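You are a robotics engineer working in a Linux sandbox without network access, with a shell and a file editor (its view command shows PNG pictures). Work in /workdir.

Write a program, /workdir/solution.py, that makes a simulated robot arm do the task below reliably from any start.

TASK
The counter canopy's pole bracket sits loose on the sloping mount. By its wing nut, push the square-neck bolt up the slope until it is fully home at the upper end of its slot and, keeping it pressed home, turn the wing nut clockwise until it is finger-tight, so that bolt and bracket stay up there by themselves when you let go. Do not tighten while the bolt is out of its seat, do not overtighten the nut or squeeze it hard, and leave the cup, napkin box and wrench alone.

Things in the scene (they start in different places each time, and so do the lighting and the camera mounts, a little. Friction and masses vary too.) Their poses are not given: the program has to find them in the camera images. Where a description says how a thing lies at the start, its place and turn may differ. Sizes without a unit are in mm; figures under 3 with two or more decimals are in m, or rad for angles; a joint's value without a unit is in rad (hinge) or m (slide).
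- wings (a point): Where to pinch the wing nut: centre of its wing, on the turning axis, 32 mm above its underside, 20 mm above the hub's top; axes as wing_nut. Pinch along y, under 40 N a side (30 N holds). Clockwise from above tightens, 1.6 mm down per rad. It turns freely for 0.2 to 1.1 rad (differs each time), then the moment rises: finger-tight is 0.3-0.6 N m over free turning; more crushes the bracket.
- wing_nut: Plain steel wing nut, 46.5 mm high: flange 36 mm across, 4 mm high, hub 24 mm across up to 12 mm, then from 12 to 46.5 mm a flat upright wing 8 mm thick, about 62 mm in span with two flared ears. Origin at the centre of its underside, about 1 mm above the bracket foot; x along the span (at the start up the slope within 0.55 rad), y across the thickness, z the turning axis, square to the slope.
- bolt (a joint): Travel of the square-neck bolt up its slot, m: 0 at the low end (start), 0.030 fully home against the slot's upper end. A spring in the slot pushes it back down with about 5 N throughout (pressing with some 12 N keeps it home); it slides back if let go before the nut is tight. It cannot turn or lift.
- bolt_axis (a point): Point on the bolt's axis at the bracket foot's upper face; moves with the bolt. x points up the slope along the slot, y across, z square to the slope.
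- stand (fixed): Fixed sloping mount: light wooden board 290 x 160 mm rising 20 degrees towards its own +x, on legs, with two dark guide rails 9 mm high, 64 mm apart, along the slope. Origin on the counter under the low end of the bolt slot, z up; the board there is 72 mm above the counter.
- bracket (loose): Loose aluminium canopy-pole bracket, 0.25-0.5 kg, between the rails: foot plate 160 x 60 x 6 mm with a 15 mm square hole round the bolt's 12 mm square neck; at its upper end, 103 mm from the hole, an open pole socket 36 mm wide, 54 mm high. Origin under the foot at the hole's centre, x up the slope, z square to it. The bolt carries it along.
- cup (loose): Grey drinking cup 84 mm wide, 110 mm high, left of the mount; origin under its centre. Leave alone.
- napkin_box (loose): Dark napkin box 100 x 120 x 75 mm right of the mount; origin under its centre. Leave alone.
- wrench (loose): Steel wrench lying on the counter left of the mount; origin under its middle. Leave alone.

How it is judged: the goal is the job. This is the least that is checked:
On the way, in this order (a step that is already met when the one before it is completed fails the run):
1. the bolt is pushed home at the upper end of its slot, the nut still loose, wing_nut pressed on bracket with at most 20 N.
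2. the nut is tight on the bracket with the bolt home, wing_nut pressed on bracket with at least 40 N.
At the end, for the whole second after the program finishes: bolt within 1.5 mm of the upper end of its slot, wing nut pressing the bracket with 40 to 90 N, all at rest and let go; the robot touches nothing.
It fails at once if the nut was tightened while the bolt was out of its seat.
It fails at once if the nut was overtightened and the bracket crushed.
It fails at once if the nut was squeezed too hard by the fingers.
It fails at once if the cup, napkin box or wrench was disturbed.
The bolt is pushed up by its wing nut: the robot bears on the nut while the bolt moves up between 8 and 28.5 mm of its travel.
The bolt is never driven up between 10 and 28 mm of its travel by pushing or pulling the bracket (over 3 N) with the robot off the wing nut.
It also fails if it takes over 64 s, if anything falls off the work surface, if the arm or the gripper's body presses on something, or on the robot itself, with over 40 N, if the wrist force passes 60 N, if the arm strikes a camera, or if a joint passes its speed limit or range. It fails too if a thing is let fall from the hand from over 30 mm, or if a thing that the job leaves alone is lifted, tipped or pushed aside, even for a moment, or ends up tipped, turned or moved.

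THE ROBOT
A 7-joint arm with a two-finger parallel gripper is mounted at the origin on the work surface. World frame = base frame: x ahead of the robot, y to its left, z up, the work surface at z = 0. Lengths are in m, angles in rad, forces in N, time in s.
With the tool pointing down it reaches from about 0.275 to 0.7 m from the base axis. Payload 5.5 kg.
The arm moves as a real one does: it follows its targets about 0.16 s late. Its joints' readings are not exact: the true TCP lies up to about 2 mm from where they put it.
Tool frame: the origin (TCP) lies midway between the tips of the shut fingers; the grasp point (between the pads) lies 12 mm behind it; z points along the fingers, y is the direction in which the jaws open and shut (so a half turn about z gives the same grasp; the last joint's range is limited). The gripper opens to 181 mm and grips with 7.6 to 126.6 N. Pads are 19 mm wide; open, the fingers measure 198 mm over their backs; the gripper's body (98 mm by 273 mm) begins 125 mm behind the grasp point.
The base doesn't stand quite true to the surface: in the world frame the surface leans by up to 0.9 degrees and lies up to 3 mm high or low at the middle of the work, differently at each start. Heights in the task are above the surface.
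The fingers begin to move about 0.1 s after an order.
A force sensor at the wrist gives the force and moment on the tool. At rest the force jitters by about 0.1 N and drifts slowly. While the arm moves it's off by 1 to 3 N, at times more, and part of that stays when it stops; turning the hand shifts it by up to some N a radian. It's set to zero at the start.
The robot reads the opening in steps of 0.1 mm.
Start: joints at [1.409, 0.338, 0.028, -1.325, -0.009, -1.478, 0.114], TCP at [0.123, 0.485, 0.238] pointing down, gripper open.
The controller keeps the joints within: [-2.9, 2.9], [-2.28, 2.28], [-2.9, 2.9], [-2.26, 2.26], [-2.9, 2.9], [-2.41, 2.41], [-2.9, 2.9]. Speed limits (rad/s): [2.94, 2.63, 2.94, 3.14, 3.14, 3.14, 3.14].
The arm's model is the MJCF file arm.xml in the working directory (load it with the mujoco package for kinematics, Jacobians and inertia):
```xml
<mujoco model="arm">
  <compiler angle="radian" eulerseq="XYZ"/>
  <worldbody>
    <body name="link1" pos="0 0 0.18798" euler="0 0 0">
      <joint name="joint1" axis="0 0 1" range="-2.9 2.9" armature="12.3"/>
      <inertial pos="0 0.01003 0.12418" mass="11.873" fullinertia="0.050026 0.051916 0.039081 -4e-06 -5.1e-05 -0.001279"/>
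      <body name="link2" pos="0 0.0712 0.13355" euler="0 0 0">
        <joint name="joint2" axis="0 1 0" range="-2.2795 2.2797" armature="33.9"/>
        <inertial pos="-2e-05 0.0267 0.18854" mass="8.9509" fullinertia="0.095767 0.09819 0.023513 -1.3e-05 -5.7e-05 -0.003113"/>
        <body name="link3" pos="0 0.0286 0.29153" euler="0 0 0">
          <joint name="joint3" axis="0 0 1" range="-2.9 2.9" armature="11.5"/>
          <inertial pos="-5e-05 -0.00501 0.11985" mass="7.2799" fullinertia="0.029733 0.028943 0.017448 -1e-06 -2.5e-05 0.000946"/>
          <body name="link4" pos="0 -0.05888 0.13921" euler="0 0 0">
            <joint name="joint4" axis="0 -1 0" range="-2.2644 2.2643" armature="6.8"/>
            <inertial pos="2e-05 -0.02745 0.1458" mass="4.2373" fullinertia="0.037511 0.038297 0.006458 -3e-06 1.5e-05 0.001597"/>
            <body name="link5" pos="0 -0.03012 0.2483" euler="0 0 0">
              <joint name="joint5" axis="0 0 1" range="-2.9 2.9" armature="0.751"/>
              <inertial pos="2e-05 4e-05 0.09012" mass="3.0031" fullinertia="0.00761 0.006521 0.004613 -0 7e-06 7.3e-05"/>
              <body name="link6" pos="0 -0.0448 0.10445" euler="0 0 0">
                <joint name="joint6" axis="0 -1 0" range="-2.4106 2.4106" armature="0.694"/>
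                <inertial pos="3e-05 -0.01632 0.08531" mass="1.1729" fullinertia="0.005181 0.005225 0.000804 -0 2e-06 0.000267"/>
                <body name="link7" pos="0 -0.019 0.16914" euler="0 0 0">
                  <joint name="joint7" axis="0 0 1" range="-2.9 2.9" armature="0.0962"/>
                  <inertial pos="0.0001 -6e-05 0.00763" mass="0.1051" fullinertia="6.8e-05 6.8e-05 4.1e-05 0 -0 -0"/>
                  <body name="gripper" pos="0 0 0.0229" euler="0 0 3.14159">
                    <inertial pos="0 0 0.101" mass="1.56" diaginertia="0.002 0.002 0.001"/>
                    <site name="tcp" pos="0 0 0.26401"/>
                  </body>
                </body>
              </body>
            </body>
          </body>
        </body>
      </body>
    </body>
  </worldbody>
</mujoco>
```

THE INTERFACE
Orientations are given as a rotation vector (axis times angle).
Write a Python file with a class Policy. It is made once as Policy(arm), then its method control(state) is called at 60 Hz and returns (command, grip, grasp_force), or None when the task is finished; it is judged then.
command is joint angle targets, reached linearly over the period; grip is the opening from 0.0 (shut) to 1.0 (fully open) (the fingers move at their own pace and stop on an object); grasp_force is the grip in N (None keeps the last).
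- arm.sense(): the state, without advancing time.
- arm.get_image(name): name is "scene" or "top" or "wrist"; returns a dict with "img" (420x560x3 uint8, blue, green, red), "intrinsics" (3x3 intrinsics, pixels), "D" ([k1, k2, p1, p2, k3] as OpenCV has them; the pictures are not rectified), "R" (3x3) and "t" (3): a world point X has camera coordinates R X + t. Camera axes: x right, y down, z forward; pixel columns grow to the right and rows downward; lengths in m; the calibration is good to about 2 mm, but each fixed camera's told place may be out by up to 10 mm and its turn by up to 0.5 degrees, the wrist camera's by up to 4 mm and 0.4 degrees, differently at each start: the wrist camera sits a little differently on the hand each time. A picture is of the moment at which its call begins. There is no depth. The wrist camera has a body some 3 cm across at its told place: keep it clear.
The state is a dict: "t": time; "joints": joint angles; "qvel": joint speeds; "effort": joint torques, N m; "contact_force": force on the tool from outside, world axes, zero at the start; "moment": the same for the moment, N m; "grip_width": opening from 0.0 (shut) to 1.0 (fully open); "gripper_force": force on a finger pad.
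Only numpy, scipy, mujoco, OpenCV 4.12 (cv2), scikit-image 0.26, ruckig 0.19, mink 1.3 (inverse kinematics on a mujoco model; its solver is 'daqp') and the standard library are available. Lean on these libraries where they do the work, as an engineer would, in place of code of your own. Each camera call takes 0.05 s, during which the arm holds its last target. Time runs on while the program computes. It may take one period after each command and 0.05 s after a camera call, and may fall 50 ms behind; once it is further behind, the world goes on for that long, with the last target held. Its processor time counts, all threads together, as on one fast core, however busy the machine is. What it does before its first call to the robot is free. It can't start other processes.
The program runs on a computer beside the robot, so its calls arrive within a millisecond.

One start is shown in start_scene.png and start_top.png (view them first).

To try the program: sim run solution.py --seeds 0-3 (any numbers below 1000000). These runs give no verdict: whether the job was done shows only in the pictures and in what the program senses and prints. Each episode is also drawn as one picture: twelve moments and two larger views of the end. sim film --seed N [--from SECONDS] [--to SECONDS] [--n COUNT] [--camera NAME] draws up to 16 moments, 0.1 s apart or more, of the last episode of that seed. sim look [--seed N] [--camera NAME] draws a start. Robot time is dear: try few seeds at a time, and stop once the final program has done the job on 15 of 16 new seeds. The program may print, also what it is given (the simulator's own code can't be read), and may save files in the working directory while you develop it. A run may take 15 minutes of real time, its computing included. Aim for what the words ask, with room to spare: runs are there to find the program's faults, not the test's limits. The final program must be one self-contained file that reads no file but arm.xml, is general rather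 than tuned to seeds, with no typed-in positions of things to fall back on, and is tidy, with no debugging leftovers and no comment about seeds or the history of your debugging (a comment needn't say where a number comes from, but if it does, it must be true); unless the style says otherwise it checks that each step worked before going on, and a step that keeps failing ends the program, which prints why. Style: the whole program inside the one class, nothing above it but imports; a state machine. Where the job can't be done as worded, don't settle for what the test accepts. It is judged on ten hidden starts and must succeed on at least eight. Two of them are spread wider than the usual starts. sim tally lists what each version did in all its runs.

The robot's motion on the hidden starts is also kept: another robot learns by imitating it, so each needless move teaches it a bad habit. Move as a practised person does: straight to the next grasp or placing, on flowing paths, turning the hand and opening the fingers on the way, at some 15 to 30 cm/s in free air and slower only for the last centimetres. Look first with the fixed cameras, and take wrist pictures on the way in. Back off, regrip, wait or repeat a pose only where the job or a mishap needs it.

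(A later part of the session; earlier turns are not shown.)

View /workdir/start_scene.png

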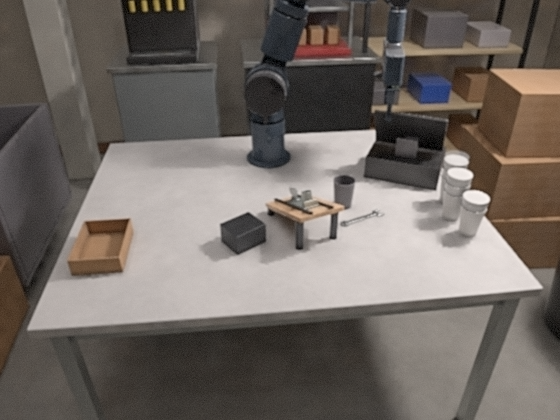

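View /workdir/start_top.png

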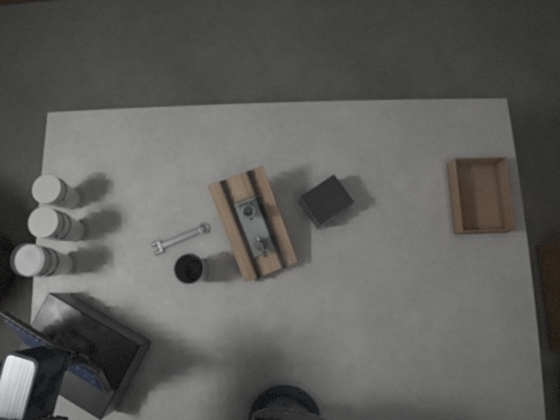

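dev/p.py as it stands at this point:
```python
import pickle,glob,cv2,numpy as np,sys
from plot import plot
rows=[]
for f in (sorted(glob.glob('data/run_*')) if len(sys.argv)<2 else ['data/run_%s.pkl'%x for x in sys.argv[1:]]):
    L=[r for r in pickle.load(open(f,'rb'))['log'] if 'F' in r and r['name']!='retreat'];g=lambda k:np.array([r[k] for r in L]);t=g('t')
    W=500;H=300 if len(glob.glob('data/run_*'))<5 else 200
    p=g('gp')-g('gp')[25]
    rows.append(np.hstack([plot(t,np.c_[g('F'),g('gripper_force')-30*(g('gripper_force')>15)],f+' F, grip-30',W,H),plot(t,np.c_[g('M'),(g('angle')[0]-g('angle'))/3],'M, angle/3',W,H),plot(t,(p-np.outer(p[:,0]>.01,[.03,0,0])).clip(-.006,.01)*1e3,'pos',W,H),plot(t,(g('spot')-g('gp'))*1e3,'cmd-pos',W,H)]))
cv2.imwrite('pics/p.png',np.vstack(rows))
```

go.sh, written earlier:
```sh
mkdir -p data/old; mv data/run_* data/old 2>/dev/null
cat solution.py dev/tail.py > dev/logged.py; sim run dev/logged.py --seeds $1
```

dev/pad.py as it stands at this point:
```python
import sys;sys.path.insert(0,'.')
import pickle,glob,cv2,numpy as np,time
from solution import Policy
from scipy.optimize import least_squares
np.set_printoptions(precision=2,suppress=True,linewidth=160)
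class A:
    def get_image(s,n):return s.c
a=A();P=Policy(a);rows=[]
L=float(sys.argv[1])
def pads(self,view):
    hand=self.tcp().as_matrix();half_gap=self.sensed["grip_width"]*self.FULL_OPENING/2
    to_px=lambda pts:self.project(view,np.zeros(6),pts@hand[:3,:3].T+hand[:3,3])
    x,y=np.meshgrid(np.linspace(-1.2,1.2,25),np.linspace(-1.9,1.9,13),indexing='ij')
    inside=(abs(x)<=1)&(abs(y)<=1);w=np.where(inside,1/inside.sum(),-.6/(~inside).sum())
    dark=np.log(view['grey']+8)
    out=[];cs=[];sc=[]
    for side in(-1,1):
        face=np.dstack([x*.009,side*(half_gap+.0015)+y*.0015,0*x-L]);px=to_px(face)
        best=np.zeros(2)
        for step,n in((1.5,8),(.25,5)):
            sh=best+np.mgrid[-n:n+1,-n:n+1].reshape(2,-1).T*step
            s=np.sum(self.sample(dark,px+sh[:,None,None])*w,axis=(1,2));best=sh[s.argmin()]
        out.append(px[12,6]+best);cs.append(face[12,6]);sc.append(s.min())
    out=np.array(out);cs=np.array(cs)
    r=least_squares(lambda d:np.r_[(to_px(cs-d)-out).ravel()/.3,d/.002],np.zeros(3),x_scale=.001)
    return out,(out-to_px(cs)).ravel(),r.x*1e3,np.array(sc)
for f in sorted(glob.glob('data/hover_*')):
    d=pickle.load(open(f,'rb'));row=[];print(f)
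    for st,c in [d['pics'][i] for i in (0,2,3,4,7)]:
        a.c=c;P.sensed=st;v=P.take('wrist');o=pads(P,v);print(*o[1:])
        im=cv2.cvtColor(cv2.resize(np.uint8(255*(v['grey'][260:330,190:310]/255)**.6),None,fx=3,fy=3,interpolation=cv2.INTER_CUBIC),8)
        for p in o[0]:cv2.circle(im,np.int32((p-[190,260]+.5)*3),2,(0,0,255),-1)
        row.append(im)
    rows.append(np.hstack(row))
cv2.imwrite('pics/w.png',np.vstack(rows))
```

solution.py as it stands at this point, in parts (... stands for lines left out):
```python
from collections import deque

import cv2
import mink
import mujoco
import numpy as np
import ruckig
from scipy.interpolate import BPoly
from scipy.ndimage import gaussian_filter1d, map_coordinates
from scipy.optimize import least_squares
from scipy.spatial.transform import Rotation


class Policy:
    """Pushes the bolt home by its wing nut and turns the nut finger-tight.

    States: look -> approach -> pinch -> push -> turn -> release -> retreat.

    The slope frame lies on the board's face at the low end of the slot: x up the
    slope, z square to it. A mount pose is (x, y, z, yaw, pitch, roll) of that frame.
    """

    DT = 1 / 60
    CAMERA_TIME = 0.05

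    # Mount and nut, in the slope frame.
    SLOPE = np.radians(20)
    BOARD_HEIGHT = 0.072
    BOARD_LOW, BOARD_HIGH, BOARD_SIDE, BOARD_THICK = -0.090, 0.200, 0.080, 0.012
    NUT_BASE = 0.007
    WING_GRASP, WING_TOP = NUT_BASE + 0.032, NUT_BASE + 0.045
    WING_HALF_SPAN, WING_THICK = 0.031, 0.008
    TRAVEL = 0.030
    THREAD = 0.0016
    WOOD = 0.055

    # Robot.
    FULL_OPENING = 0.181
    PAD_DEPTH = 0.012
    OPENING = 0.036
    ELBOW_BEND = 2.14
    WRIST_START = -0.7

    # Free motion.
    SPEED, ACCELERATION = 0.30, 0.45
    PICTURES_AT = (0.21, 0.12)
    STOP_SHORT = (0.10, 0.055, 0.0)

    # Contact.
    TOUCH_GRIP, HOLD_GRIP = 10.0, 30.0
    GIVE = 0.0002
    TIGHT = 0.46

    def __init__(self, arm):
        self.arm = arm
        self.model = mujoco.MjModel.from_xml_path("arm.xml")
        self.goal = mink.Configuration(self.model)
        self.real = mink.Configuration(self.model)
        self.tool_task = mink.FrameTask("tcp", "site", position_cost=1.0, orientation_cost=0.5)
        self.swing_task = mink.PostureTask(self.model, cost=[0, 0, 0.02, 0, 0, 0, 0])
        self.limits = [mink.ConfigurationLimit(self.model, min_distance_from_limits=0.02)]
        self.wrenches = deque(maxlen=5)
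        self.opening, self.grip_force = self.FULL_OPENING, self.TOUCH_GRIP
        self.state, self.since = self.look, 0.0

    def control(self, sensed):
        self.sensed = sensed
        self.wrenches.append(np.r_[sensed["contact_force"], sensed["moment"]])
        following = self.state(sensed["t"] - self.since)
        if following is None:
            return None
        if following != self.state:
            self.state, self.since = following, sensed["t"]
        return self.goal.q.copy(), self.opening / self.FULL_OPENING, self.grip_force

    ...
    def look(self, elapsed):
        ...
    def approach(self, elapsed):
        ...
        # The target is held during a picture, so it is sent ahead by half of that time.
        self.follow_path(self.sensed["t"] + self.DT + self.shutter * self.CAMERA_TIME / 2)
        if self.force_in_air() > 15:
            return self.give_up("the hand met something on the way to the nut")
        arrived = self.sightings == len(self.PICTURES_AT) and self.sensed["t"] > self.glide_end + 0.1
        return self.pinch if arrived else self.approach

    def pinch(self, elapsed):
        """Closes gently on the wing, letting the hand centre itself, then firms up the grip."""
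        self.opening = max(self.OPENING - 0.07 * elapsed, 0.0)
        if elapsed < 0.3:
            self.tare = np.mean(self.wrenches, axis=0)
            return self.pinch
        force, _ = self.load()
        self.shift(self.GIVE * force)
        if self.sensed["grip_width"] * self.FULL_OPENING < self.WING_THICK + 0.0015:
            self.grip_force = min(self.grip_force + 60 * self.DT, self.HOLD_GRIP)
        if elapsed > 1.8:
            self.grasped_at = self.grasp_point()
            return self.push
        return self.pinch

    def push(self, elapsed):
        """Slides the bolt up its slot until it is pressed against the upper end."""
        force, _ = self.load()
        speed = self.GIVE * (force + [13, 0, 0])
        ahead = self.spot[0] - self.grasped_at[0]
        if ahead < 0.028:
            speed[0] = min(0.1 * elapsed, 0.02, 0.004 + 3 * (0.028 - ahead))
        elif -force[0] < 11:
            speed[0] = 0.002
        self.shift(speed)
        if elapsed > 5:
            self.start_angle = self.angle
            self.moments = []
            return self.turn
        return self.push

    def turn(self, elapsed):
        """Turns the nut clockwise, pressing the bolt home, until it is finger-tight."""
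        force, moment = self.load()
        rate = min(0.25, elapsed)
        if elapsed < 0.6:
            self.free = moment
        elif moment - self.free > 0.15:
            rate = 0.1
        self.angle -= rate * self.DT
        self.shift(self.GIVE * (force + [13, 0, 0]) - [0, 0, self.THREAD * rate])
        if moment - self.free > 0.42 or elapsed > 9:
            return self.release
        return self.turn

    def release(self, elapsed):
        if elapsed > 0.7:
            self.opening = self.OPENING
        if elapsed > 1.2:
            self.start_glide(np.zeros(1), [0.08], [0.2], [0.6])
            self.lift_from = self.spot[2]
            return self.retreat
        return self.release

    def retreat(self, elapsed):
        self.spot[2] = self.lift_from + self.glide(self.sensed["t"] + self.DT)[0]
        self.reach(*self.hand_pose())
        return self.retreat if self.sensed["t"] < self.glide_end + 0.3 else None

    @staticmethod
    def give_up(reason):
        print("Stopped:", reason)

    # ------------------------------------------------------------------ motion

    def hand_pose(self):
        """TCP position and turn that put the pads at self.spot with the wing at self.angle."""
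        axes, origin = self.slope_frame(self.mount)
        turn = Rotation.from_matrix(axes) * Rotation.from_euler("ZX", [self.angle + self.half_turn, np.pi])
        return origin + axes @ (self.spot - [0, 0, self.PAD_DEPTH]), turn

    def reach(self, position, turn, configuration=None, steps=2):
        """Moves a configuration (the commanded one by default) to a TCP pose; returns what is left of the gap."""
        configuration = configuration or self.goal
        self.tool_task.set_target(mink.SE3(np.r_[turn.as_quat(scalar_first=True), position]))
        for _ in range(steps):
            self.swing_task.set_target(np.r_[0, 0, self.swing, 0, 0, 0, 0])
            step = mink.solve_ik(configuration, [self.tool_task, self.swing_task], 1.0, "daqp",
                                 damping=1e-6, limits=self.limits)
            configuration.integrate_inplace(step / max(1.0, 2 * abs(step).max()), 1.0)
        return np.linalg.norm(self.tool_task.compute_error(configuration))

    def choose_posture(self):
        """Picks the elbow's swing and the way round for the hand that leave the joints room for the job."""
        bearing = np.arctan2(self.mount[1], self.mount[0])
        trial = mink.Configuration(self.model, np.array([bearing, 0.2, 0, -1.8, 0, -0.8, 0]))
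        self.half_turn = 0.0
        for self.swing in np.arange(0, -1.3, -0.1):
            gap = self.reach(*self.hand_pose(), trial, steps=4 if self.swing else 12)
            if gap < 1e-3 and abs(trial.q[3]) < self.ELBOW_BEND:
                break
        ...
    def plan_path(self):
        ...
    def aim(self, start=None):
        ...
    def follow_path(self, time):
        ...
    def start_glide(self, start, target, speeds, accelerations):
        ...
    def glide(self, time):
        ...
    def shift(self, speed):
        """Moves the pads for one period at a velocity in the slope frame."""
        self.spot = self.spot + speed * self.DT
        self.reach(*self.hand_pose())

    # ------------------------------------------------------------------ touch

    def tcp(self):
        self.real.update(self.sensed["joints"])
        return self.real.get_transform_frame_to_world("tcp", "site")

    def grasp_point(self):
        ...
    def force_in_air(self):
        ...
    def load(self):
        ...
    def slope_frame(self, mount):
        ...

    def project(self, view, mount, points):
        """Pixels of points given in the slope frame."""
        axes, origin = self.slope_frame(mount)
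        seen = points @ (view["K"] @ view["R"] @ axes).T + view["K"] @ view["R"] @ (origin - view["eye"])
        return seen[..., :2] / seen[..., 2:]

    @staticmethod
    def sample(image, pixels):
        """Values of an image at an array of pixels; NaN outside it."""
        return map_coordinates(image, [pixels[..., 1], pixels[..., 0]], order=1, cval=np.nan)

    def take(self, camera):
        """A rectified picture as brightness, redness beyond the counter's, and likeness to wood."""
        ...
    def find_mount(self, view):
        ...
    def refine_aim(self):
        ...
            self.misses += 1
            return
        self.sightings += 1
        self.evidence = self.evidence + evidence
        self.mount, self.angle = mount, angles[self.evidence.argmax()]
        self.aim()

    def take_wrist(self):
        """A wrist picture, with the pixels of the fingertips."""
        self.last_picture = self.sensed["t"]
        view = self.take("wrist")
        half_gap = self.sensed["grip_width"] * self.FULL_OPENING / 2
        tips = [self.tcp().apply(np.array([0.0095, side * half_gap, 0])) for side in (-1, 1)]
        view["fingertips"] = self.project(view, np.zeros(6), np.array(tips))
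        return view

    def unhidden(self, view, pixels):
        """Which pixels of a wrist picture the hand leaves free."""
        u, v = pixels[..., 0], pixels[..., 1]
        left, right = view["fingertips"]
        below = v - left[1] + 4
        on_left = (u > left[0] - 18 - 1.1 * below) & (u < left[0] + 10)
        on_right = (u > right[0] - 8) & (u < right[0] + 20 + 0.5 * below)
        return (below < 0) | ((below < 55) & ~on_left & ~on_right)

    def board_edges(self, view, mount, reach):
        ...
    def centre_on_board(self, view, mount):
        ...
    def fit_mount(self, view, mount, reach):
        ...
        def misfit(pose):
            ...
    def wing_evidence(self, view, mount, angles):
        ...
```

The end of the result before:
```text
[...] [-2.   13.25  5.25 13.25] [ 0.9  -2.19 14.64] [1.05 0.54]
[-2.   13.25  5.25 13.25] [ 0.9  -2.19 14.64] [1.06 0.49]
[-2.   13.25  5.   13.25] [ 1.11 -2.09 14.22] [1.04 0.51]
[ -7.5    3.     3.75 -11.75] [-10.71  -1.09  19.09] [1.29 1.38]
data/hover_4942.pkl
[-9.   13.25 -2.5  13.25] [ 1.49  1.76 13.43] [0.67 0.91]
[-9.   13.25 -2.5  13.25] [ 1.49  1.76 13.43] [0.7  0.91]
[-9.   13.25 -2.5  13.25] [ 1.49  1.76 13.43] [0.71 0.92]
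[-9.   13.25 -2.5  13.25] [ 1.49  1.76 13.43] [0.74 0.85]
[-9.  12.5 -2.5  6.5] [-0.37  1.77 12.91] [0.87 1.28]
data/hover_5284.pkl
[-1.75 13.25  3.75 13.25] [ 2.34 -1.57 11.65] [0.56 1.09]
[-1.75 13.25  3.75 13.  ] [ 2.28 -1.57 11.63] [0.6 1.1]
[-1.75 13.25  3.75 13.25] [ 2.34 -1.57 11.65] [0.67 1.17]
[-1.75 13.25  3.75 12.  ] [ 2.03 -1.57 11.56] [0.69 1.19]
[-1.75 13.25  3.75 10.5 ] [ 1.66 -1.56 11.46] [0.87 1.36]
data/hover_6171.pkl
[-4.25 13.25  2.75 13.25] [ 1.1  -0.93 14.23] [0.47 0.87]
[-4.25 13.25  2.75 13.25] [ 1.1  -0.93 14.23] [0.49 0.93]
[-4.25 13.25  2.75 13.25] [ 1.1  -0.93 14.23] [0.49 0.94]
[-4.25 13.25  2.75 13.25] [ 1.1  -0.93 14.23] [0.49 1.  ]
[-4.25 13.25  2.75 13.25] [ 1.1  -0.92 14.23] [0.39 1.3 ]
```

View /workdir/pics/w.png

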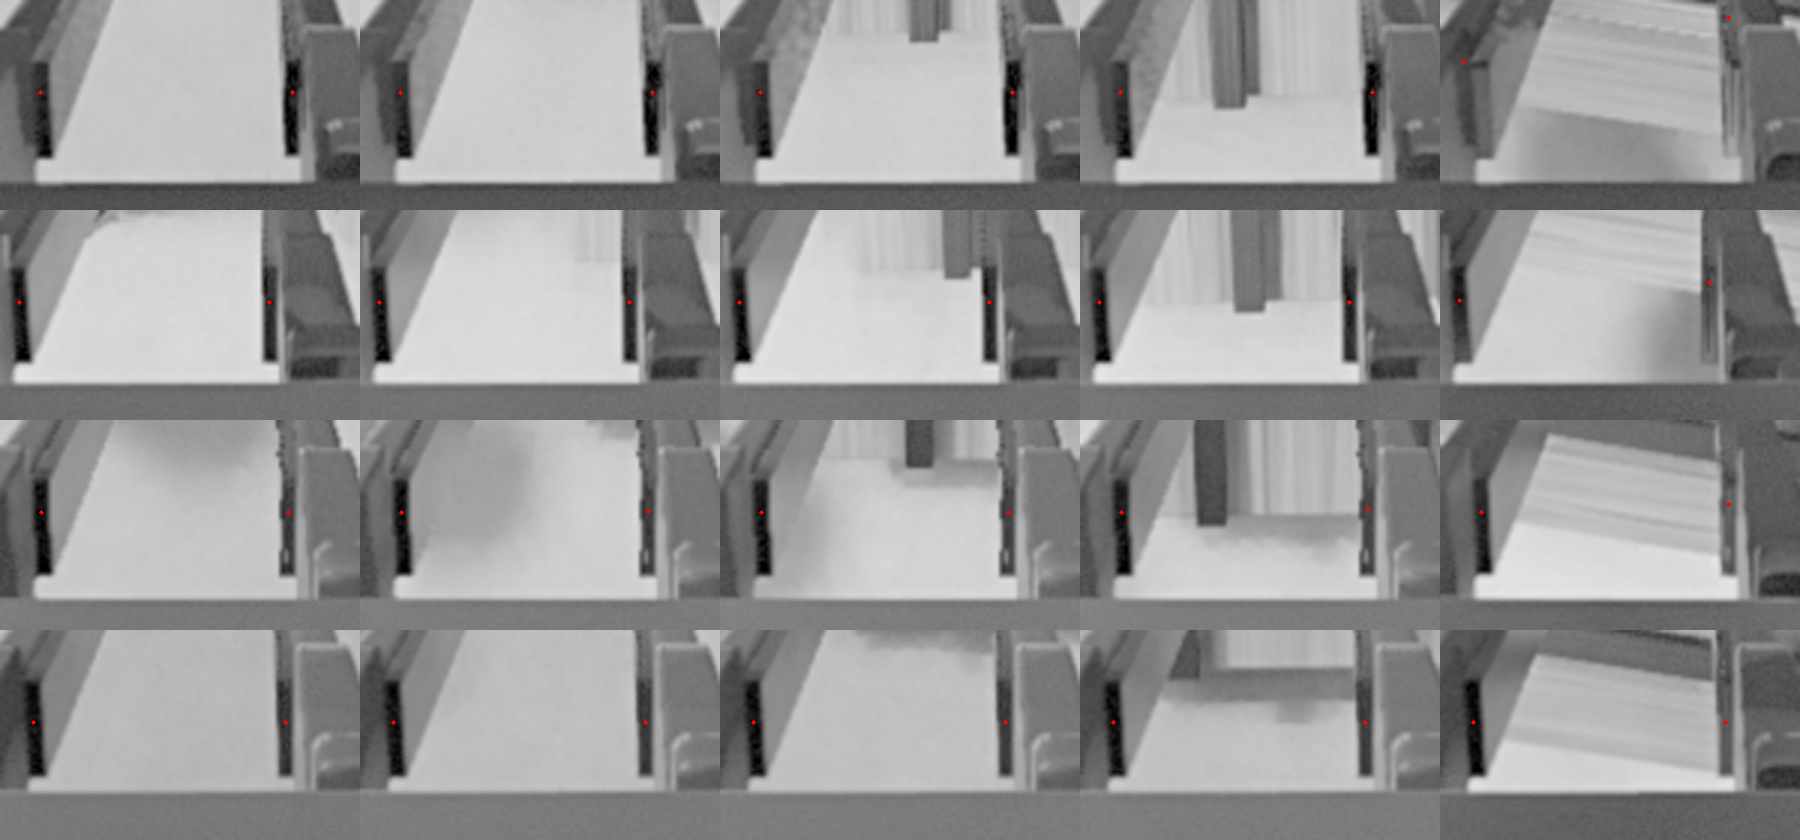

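```bash
cd /workdir; python - <<'E'
s=open('dev/pad.py').read()
a=s.index('    x,y=np.meshgrid');b=s.index("for f in sorted")
s=s[:a]+'''    from scipy.ndimage import gaussian_filter
    lg=np.log(view['grey']+20)
    gu,gv=cv2.Sobel(lg,-1,1,0),cv2.Sobel(lg,-1,0,1)
    W,T=.009,.003
    maps=[];cs=[];n=20
    sh=np.dstack(np.meshgrid(*[np.arange(-n,n+1)*.5]*2))
    for side in(-1,1):
        inner=to_px(np.array([[x,side*half_gap,-L] for x in np.linspace(-W,W,10)]))
        far=to_px(np.array([[-W,side*(half_gap+y),-L] for y in (.0007,.0015,.0023)]))
        near=to_px(np.array([[W,side*(half_gap+y),-L] for y in (.0007,.0015,.0023)]))
        f=lambda g,p:np.sqrt(np.maximum(self.sample(g,p+sh[:,:,None]),0)).mean(axis=2)
        maps.append(f(-side*gu,inner)+f(gv,far)+.5*f(-gv,near));cs.append([0,side*half_gap,-L])
    best=None
    tot=np.array([np.roll(maps[0],k,1)+maps[1] for k in range(-4,5)])
    k,i,j=np.unravel_index(tot.argmax(),tot.shape);k-=4
    cs=np.array(cs);out=to_px(cs)+[sh[i,j]-[k*.5,0],sh[i,j]]
    r=least_squares(lambda d:np.r_[(to_px(cs-d)-out).ravel()/.3,d/.002],np.zeros(3),x_scale=.001)
    return out,(out-to_px(cs)).ravel(),r.x*1e3,np.array([tot.max()])
'''+s[b:]
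s=s.replace("for f in sorted(glob.glob('data/hover_*')):\n    d=pickle.load(open(f,'rb'));row=[];print(f)\n    for st,c in [d['pics'][i] for i in (0,2,3,4,7)]:","for f in sorted(glob.glob('data/hover_*'))+sorted(glob.glob('data/run_*')):\n    d=pickle.load(open(f,'rb'));row=[];print(f)\n    for st,c in ([d['pics'][i] for i in (0,2,3,4,7)] if 'hover' in f else [d['pics'][i][1:] for i in (1,2,2,2,2)]):")
open('dev/pad.py','w').write(s)
E
python dev/pad.py .075
```

View /workdir/pics/w.png

```text
data/hover_4629.pkl
[4.5 7.  5.  7. ] [ 3.02 -2.54  1.78] [10.25]
[4.5 7.  5.  7. ] [ 3.02 -2.54  1.78] [10.18]
[4.5 7.  5.  7. ] [ 3.02 -2.54  1.78] [10.34]
[4.5 7.  5.  7. ] [ 3.02 -2.54  1.78] [10.16]
[4.5 7.5 4.  7.5] [ 4.12 -2.11  0.14] [5.87]
data/hover_4942.pkl
[-3.   5.  -2.5  5. ] [2.01 1.29 1.57] [10.34]
[-3.   5.  -2.5  5. ] [2.01 1.29 1.57] [10.25]
[-3.   5.  -2.5  5. ] [2.01 1.29 1.57] [10.18]
[-3.   5.  -2.5  5. ] [2.01 1.29 1.57] [10.1]
[-3.   6.  -2.5  6. ] [2.5  1.29 1.71] [7.05]
data/hover_5284.pkl
[4.  6.  3.5 6. ] [ 3.38 -1.85 -0.06] [9.69]
[4.  6.  3.5 6. ] [ 3.38 -1.85 -0.06] [9.63]
[4.  6.5 3.5 6.5] [ 3.63 -1.85  0.01] [9.29]
[4.  6.5 3.5 6.5] [ 3.63 -1.85  0.01] [9.2]
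[4. 6. 4. 6.] [ 2.96 -2.07  0.79] [8.77]
data/hover_6171.pkl
[1.5 3.  2.5 3. ] [ 0.65 -1.22  2.1 ] [9.55]
[1.5 3.  2.5 3. ] [ 0.65 -1.22  2.1 ] [9.4]
[1.5 3.  2.5 3. ] [ 0.65 -1.22  2.1 ] [9.39]
[1.5 3.  2.5 3. ] [ 0.65 -1.22  2.1 ] [9.23]
[1.5 3.  2.5 3. ] [ 0.65 -1.22  2.1 ] [8.94]
data/run_4629.pkl
[4.5 7.  5.5 7. ] [ 2.54 -2.76  2.74] [10.05]
[4.5 7.  5.5 7. ] [ 2.54 -2.76  2.74] [9.92]
[4.5 7.  5.5 7. ] [ 2.54 -2.76  2.74] [9.92]
[4.5 7.  5.5 7. ] [ 2.54 -2.76  2.74] [9.92]
[4.5 7.  5.5 7. ] [ 2.54 -2.76  2.74] [9.92]
data/run_4953.pkl
[-3.5  5.5 -2.   5.5] [1.33 1.06 3.51] [10.09]
[-3.5  5.  -2.5  5. ] [1.53 1.3  2.55] [9.94]
[-3.5  5.  -2.5  5. ] [1.53 1.3  2.55] [9.94]
[-3.5  5.  -2.5  5. ] [1.53 1.3  2.55] [9.94]
[-3.5  5.  -2.5  5. ] [1.53 1.3  2.55] [9.94]
```

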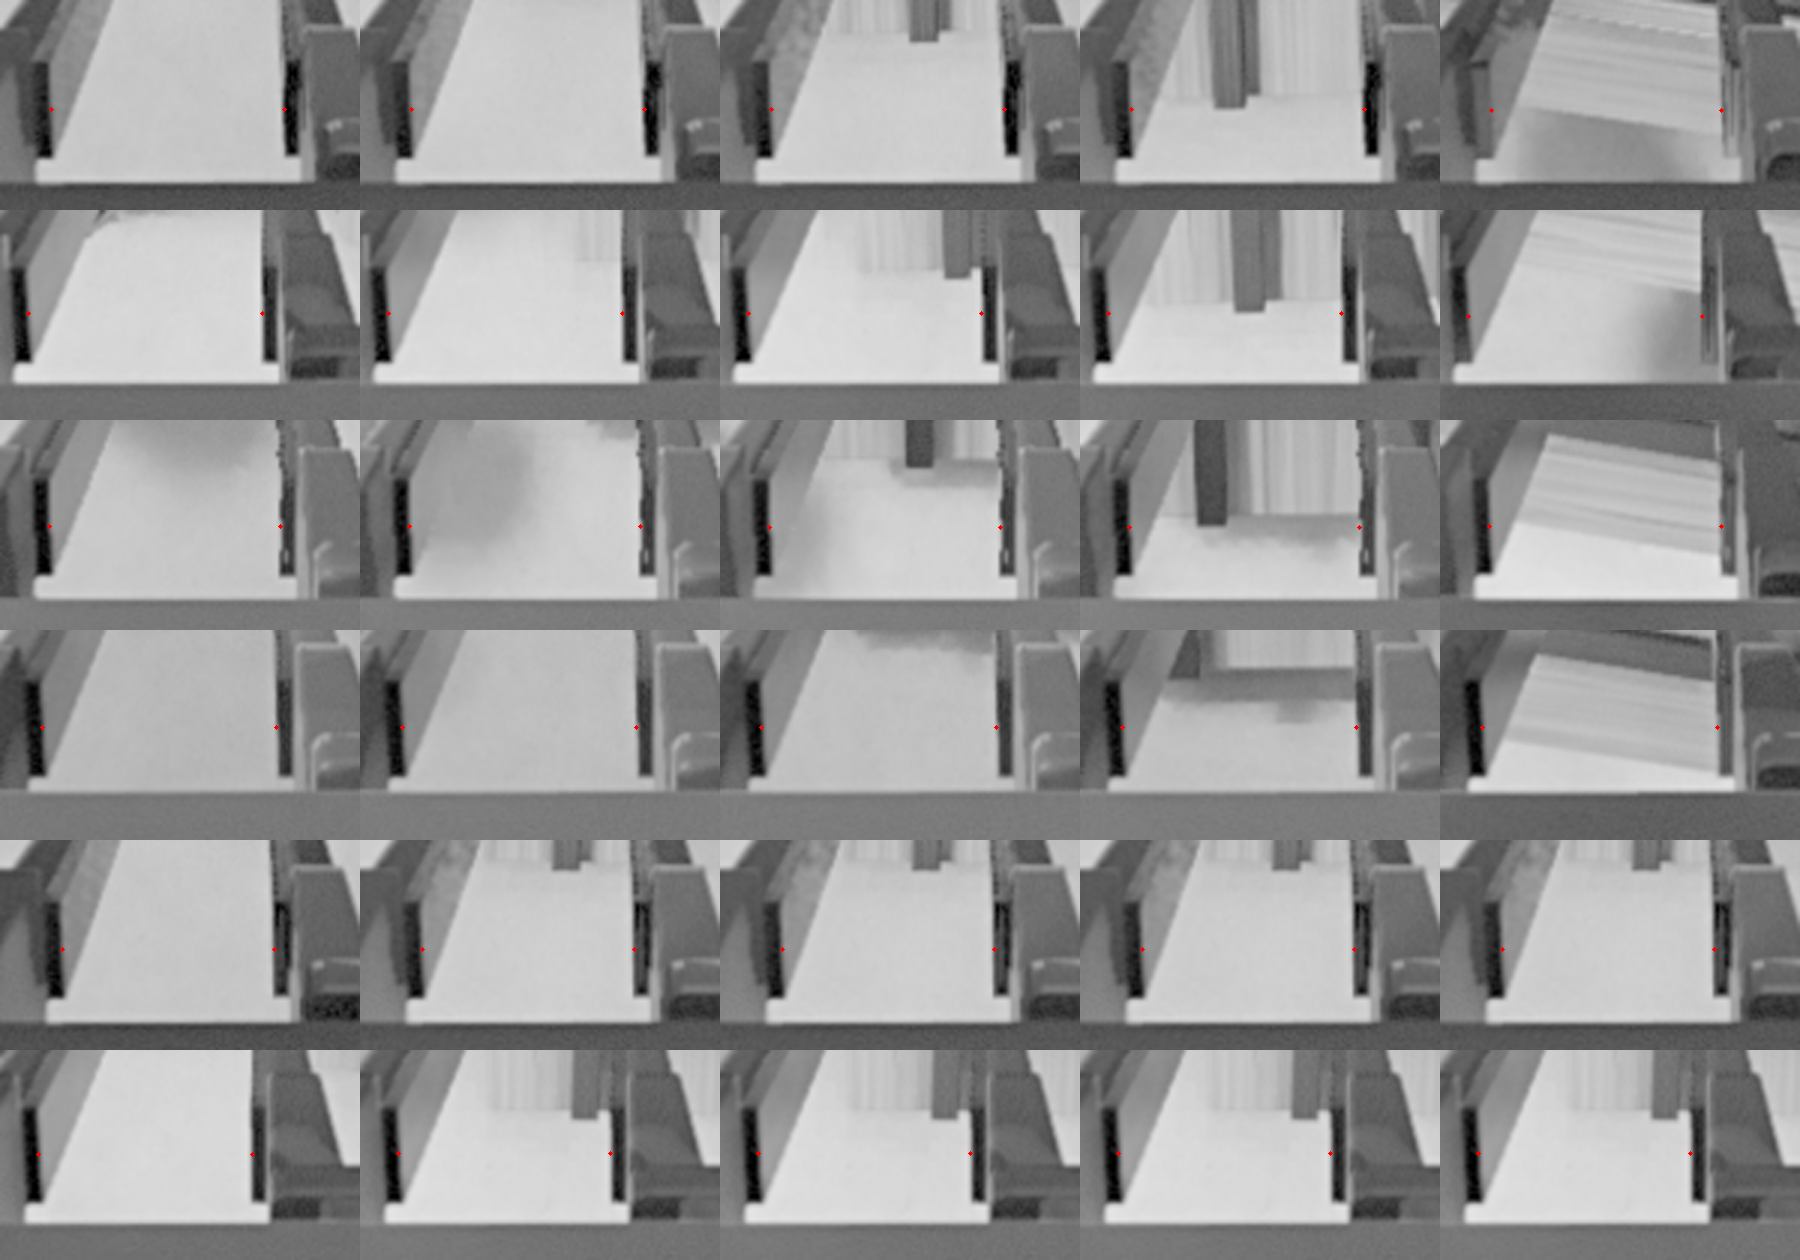

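```bash
cd /workdir; python - <<'E'
s=open('solution.py').read()
a=s.index('    def pinch(');b=s.index('    @staticmethod\n    def give_up')
s=s[:a]+'''    def pinch(self, elapsed):
        """Closes gently on the wing, lets the hand centre itself on it, then firms up the grip."""
        self.opening = max(self.OPENING - 0.07 * elapsed, 0.0)
        if elapsed < 0.25:
            self.tare = np.mean(self.wrenches, axis=0)
            return self.pinch
        force, _ = self.load()
        self.shift(self.GIVE * force)
        gap = self.sensed["grip_width"] * self.FULL_OPENING
        on_wing = abs(gap - self.WING_THICK) < 0.0015 and self.sensed["gripper_force"] > 0.7 * self.TOUCH_GRIP
        if on_wing and abs(force[1]) < 8:
            self.grip_force = min(self.grip_force + 100 * self.DT, self.HOLD_GRIP)
        if on_wing and self.sensed["gripper_force"] > 0.9 * self.HOLD_GRIP:
            self.grasped_at, self.sliding = self.grasp_point(), []
            return self.push
        return self.pinch if elapsed < 3 else self.let_go("the fingers did not close squarely on the wing")

    def push(self, elapsed):
        """Slides the bolt up its slot until it stands pressed against the upper end."""
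        force, _ = self.load()
        travel = self.grasp_point()[0] - self.grasped_at[0]
        if 0.008 < travel < 0.022:
            self.sliding.append(-force[0])
        self.press = max(self.PRESS, np.median(self.sliding or [0]) + self.SEATING)
        speed = self.GIVE * force
        speed[0] = min(0.08 * elapsed, np.interp(travel, [0.019, 0.028], [0.03, 0.005]))
        self.shift(speed)
        if travel > self.TRAVEL - 0.002 and -force[0] > self.press - 1:
            self.home_angle, self.free_moments = self.angle, []
            return self.turn
        if travel > self.TRAVEL + 0.008:
            return self.let_go("the wing slips in the fingers")
        if -force[0] > 28 or elapsed > 8:
            return self.let_go("the bolt does not slide home")
        return self.push

    def turn(self, elapsed):
        """Turns the nut clockwise, keeping the bolt pressed home, until it is finger-tight."""
        force, moment = self.load()
        turned = self.home_angle - self.angle
        if 0.08 < turned < 0.22:
            self.free_moments.append(moment)
        tightness = moment - np.clip(np.median(self.free_moments or [moment]), -0.05, 0.1)
        rate = min(2.0 * elapsed, np.interp(tightness, [0.03, self.TIGHT - 0.05], [0.7, 0.15]))
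        sinking = self.THREAD * rate if tightness < 0.05 else 0.0
        self.angle -= rate * self.DT
        self.shift(self.GIVE * (force + [self.press, 0, 0]) - [0, 0, sinking])
        self.tightness = tightness
        if tightness > self.TIGHT:
            return self.let_go()
        if self.grasp_point()[0] - self.grasped_at[0] < self.TRAVEL - 0.007:
            return self.let_go("the bolt left its seat")
        if turned > 2.0 or self.goal.q[6] > 2.87:
            return self.let_go("the nut does not come tight")
        return self.turn

    def release(self, elapsed):
        """Takes the strain out of the arm and opens the fingers."""
        self.opening = self.OPENING
        self.trim *= 0.8
        self.shift(12 * (self.rest_spot - self.spot))
        if self.sensed["grip_width"] * self.FULL_OPENING > self.WING_THICK + 0.012:
            self.start_glide(self.spot[2:], self.spot[2:] + self.LIFT, [self.SPEED], [self.ACCELERATION])
            return self.retreat
        return self.release if elapsed < 2 else self.give_up("the fingers do not open")

    def retreat(self, elapsed):
        """Lifts off along the nut's axis and checks that the nut has stayed at the upper end."""
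        self.trim *= 0.8
        self.spot[2] = self.glide(self.sensed["t"] + self.DT)[0]
        self.reach(*self.hand_pose())
        if self.sensed["t"] < self.glide_end + 0.2:
            return self.retreat
        if self.trouble:
            return self.give_up(self.trouble)
        travel = self.seen_travel()
        if abs(travel - self.TRAVEL) > 0.003:
            return self.give_up(f"the nut is seen {1000 * travel:.0f} mm up the slot, not at its upper end")
        print(f"Done: nut tightened to {self.tightness:.2f} N m and seen {1000 * travel:.1f} mm up the slot.")
        return None

    def let_go(self, trouble=None):
        self.trouble, self.rest_spot = trouble, self.grasp_point()
        return self.release

'''+s[b:]
s=s.replace('''        self.reach(*self.hand_pose())

    # ------------------------------------------------------------------ touch
''','''        self.reach(*self.hand_pose())

    def trim_joints(self):
        """In contact, friction leaves the four big joints short of their targets: adds up what they lack."""
        lacking = self.targets[0][:4] - self.sensed["joints"][:4]
        self.trim[:4] = np.clip(self.trim[:4] + self.TRIM_RATE * lacking * self.DT, -0.02, 0.02)

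    # ------------------------------------------------------------------ touch
''')
s=s.replace('''        return self.goal.q.copy(), self.opening''','''        self.targets.append(self.goal.q.copy())
        if self.state in (self.pinch, self.push, self.turn):
            self.trim_joints()
        return self.goal.q + self.trim, self.opening''')
s=s.replace('''        self.wrenches = deque(maxlen=5)
''','''        self.wrenches = deque(maxlen=5)
        self.targets = deque(maxlen=round(self.LAG / self.DT) + 1)
        self.trim = np.zeros(7)
''')
s=s.replace('''    GIVE = 0.0002
    TIGHT = 0.46
''','''    GIVE = np.array([0.0005, 0.0005, 0.00008])
    TRIM_RATE = 4.0
    PRESS, SEATING = 12.5, 4.5
    TIGHT = 0.43
''').replace("    CAMERA_TIME = 0.05\n","    CAMERA_TIME = 0.05\n    LAG = 0.16\n").replace("(0.21, 0.12)","(0.21, 0.085)").replace("(0.10, 0.055, 0.0)","(0.10, 0.04, 0.0)\n    LIFT = 0.08").replace("    PAD_DEPTH = 0.012\n","    PAD_DEPTH = 0.012\n    PAD_LENGTH, PAD_HALF_WIDTH, PAD_THICK = 0.075, 0.009, 0.003\n")
a=s.index('    def take_wrist');b=s.index('    def unhidden')
s=s[:a]+'''    def seen_travel(self):
        """How far up the slot a wrist picture shows the nut."""
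        view = self.take_wrist()
        mount, _ = self.fit_mount(view, self.mount, reach=6)
        uphill = np.r_[self.slope_frame(mount)[0][:, 0], 0, 0, 0]
        angles = self.angle + np.arange(-0.15, 0.15, 0.02)
        travels = np.arange(0, self.TRAVEL + 0.005, 0.001)
        evidence = [self.wing_evidence(view, mount + travel * uphill, angles).max() for travel in travels]
        return travels[np.argmax(evidence)]

    def take_wrist(self):
        """A wrist picture, with the camera's place corrected by where the rear ends of the pads show in it."""
        self.last_picture = self.sensed["t"]
        view = self.take("wrist")
        tcp = self.tcp()
        axes = tcp.rotation().as_matrix()
        hand = np.r_[tcp.translation(), Rotation.from_matrix(axes).as_euler("ZYX")]
        half_gap = self.sensed["grip_width"] * self.FULL_OPENING / 2
        width, rear = self.PAD_HALF_WIDTH, -self.PAD_LENGTH

        shade = np.log(view["grey"] + 20)
        rightward, downward = cv2.Sobel(shade, -1, 1, 0), cv2.Sobel(shade, -1, 0, 1)
        shifts = np.mgrid[-12:12.1:0.5, -12:12.1:0.5].reshape(2, -1).T
        match = 0
        for side in (-1, 1):
            ys = side * (half_gap + self.PAD_THICK * np.array([0.25, 0.5, 0.75]))
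            rims = ((-side * rightward, [[x, side * half_gap, rear] for x in np.linspace(-width, width, 6)]),
                    (downward, [[-width, y, rear] for y in ys]),
                    (-downward / 4, [[width, y, rear] for y in ys]))
            for brightening, points in rims:
                pixels = self.project(view, hand, np.array(points)) + shifts[:, None]
                match = match + np.sqrt(np.maximum(self.sample(brightening, pixels), 0)).mean(axis=1)
        told = self.project(view, hand, np.array([[0, 0, rear], [0.001, 0, rear], [0, 0.001, rear]]))
        offset = np.linalg.solve((told[1:] - told[0]).T / 0.001, shifts[match.argmax()])
        self.note(offset * 1e3, match.max())
        view["eye"] = view["eye"] - axes[:, :2] @ offset
        view["fingertips"] = self.project(view, hand, np.array([[width, -half_gap, 0], [width, half_gap, 0]]))
        return view

'''+s[b:]
open('solution.py','w').write(s)
E
sh dev/go.sh 0-2; python dev/p.py
```

View /workdir/pics/p.png

```text
seed 0: ran (11.98 s)
  peaks (forces smoothed over 0.04 s; joint_speed as a share of its limit): {'wrist_N': 42.81, 'joint_speed': 0.35}
  printed:
    0.00 look ends [-338.7  447.4  312.7] ang 0.00 0 0
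      t=2.42 [-3.9005  2.2293] 9.7384
      t=2.42 [ 0.4554 -0.0284  0.0704 -0.1689 -0.347   0.0011] 99 0.1 1.9694
      t=2.90 [-3.9008  2.2293] 9.583
      t=2.90 [ 0.4572 -0.03    0.0724 -0.1718 -0.3499  0.001 ] 78 0.06 2.1182
    3.82 approach ends [ 1.9  1.5 41. ] ang 0.09 0 0
    4.63 pinch ends [-1.7 -2.3 38.1] ang 0.09 [ 1.8 -3.8  0. ] 0.007
    6.80 push ends [30.  -2.4 39.1] ang 0.09 [-13.1  -4.1 -18.3] -0.017
    9.18 turn ends [30.  -2.6 37.5] ang -1.25 [-12.5   9.8   3.2] 0.492
    9.40 release ends [30.8 -2.8 37.5] ang -1.25 [-0.  -1.2 -0.4] -0.007
      t=10.63 [-3.9005  2.4873] 6.3962
    Done: nut tightened to 0.44 N m and seen 30.0 mm up the slot.
    10.63 retreat ends [ 29.1  -3.  116.7] ang -1.25 [-0.2 -1.1 -0.2] -0.006
    swing -0.5 flip 0.0 file 4629
seed 1: ran (13.52 s)
  peaks (forces smoothed over 0.04 s; joint_speed as a share of its limit): {'wrist_N': 46.0, 'joint_speed': 0.33}
  printed:
    0.00 look ends [ 24.3 522.  180.6] ang 0.00 0 0
      t=2.23 [-2.7865 -1.3545] 9.7504
      t=2.23 [ 0.5045  0.1067  0.0689  0.7171 -0.3427  0.0029] 93 0.18 2.3781
      t=2.72 [-2.7867 -1.3548] 9.7324
      t=2.72 [ 0.5048  0.1047  0.0699  0.716  -0.3441  0.0014] 78 0.13 2.1513
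    3.63 approach ends [ 1.  -0.6 40.6] ang 0.15 0 0
    4.82 pinch ends [-1.3 -1.3 38.2] ang 0.15 [  4.8   2.7 -11.3] 0.032
    7.40 push ends [29.8 -1.2 38.8] ang 0.15 [-12.3  -2.1 -36.9] 0.009
    10.72 turn ends [29.9 -1.1 36.4] ang -1.43 [-21.  -14.6 -35. ] 0.535
    10.93 release ends [30.3 -0.9 36.4] ang -1.43 [0.4 0.9 0.3] -0.008
      t=12.17 [-3.0654 -1.3611] 7.2413
    Done: nut tightened to 0.44 N m and seen 31.0 mm up the slot.
    12.17 retreat ends [ 29.8  -0.7 115.6] ang -1.43 [-0.3  0.5  0.1] -0.005
    swing 0.0 flip 0.0 file 4953
seed 2: ran (12.82 s)
  peaks (forces smoothed over 0.04 s; joint_speed as a share of its limit): {'wrist_N': 51.41, 'joint_speed': 0.26}
  printed:
    0.00 look ends [-280.2  502.7  291.5] ang 0.00 0 0
      t=2.45 [-3.3433  2.2424] 9.7295
      t=2.45 [ 0.5213  0.0147  0.0664  0.0866 -0.3474  0.002 ] 99 0.0 2.0714
      t=2.93 [-3.3434  1.9845] 9.2089
      t=2.93 [ 0.5215  0.0142  0.0665  0.0869 -0.3486  0.0014] 86 -0.03 1.9527
    3.85 approach ends [ 1.7  0.6 40.8] ang -0.01 0 0
    4.60 pinch ends [-1.8 -0.5 38. ] ang -0.01 [-0.2 -5.3  1.3] 0.028
    6.98 push ends [30.1 -0.1 39.7] ang -0.01 [-13.1 -19.5 -20.6] -0.021
    10.02 turn ends [30.4  0.1 38.7] ang -1.26 [-25.8 -17.3 -38.9] 0.458
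    10.23 release ends [33.3  0.6 39.1] ang -1.26 [-1.  -0.2 -0.3] 0.012
      t=11.47 [-3.3433  1.9843] 8.9808
    Done: nut tightened to 0.43 N m and seen 29.0 mm up the slot.
    11.47 retreat ends [ 29.7  -0.7 118. ] ang -1.26 [-0.6  0.3  0.1] -0.001
    swing 0.0 flip 0.0 file 5280
seed 0 drawn, picture: /workdir/pics/film_17_0.png
seed 1 drawn, picture: /workdir/pics/film_17_1.png
seed 2 drawn, picture: /workdir/pics/film_17_2.png
3 run
```

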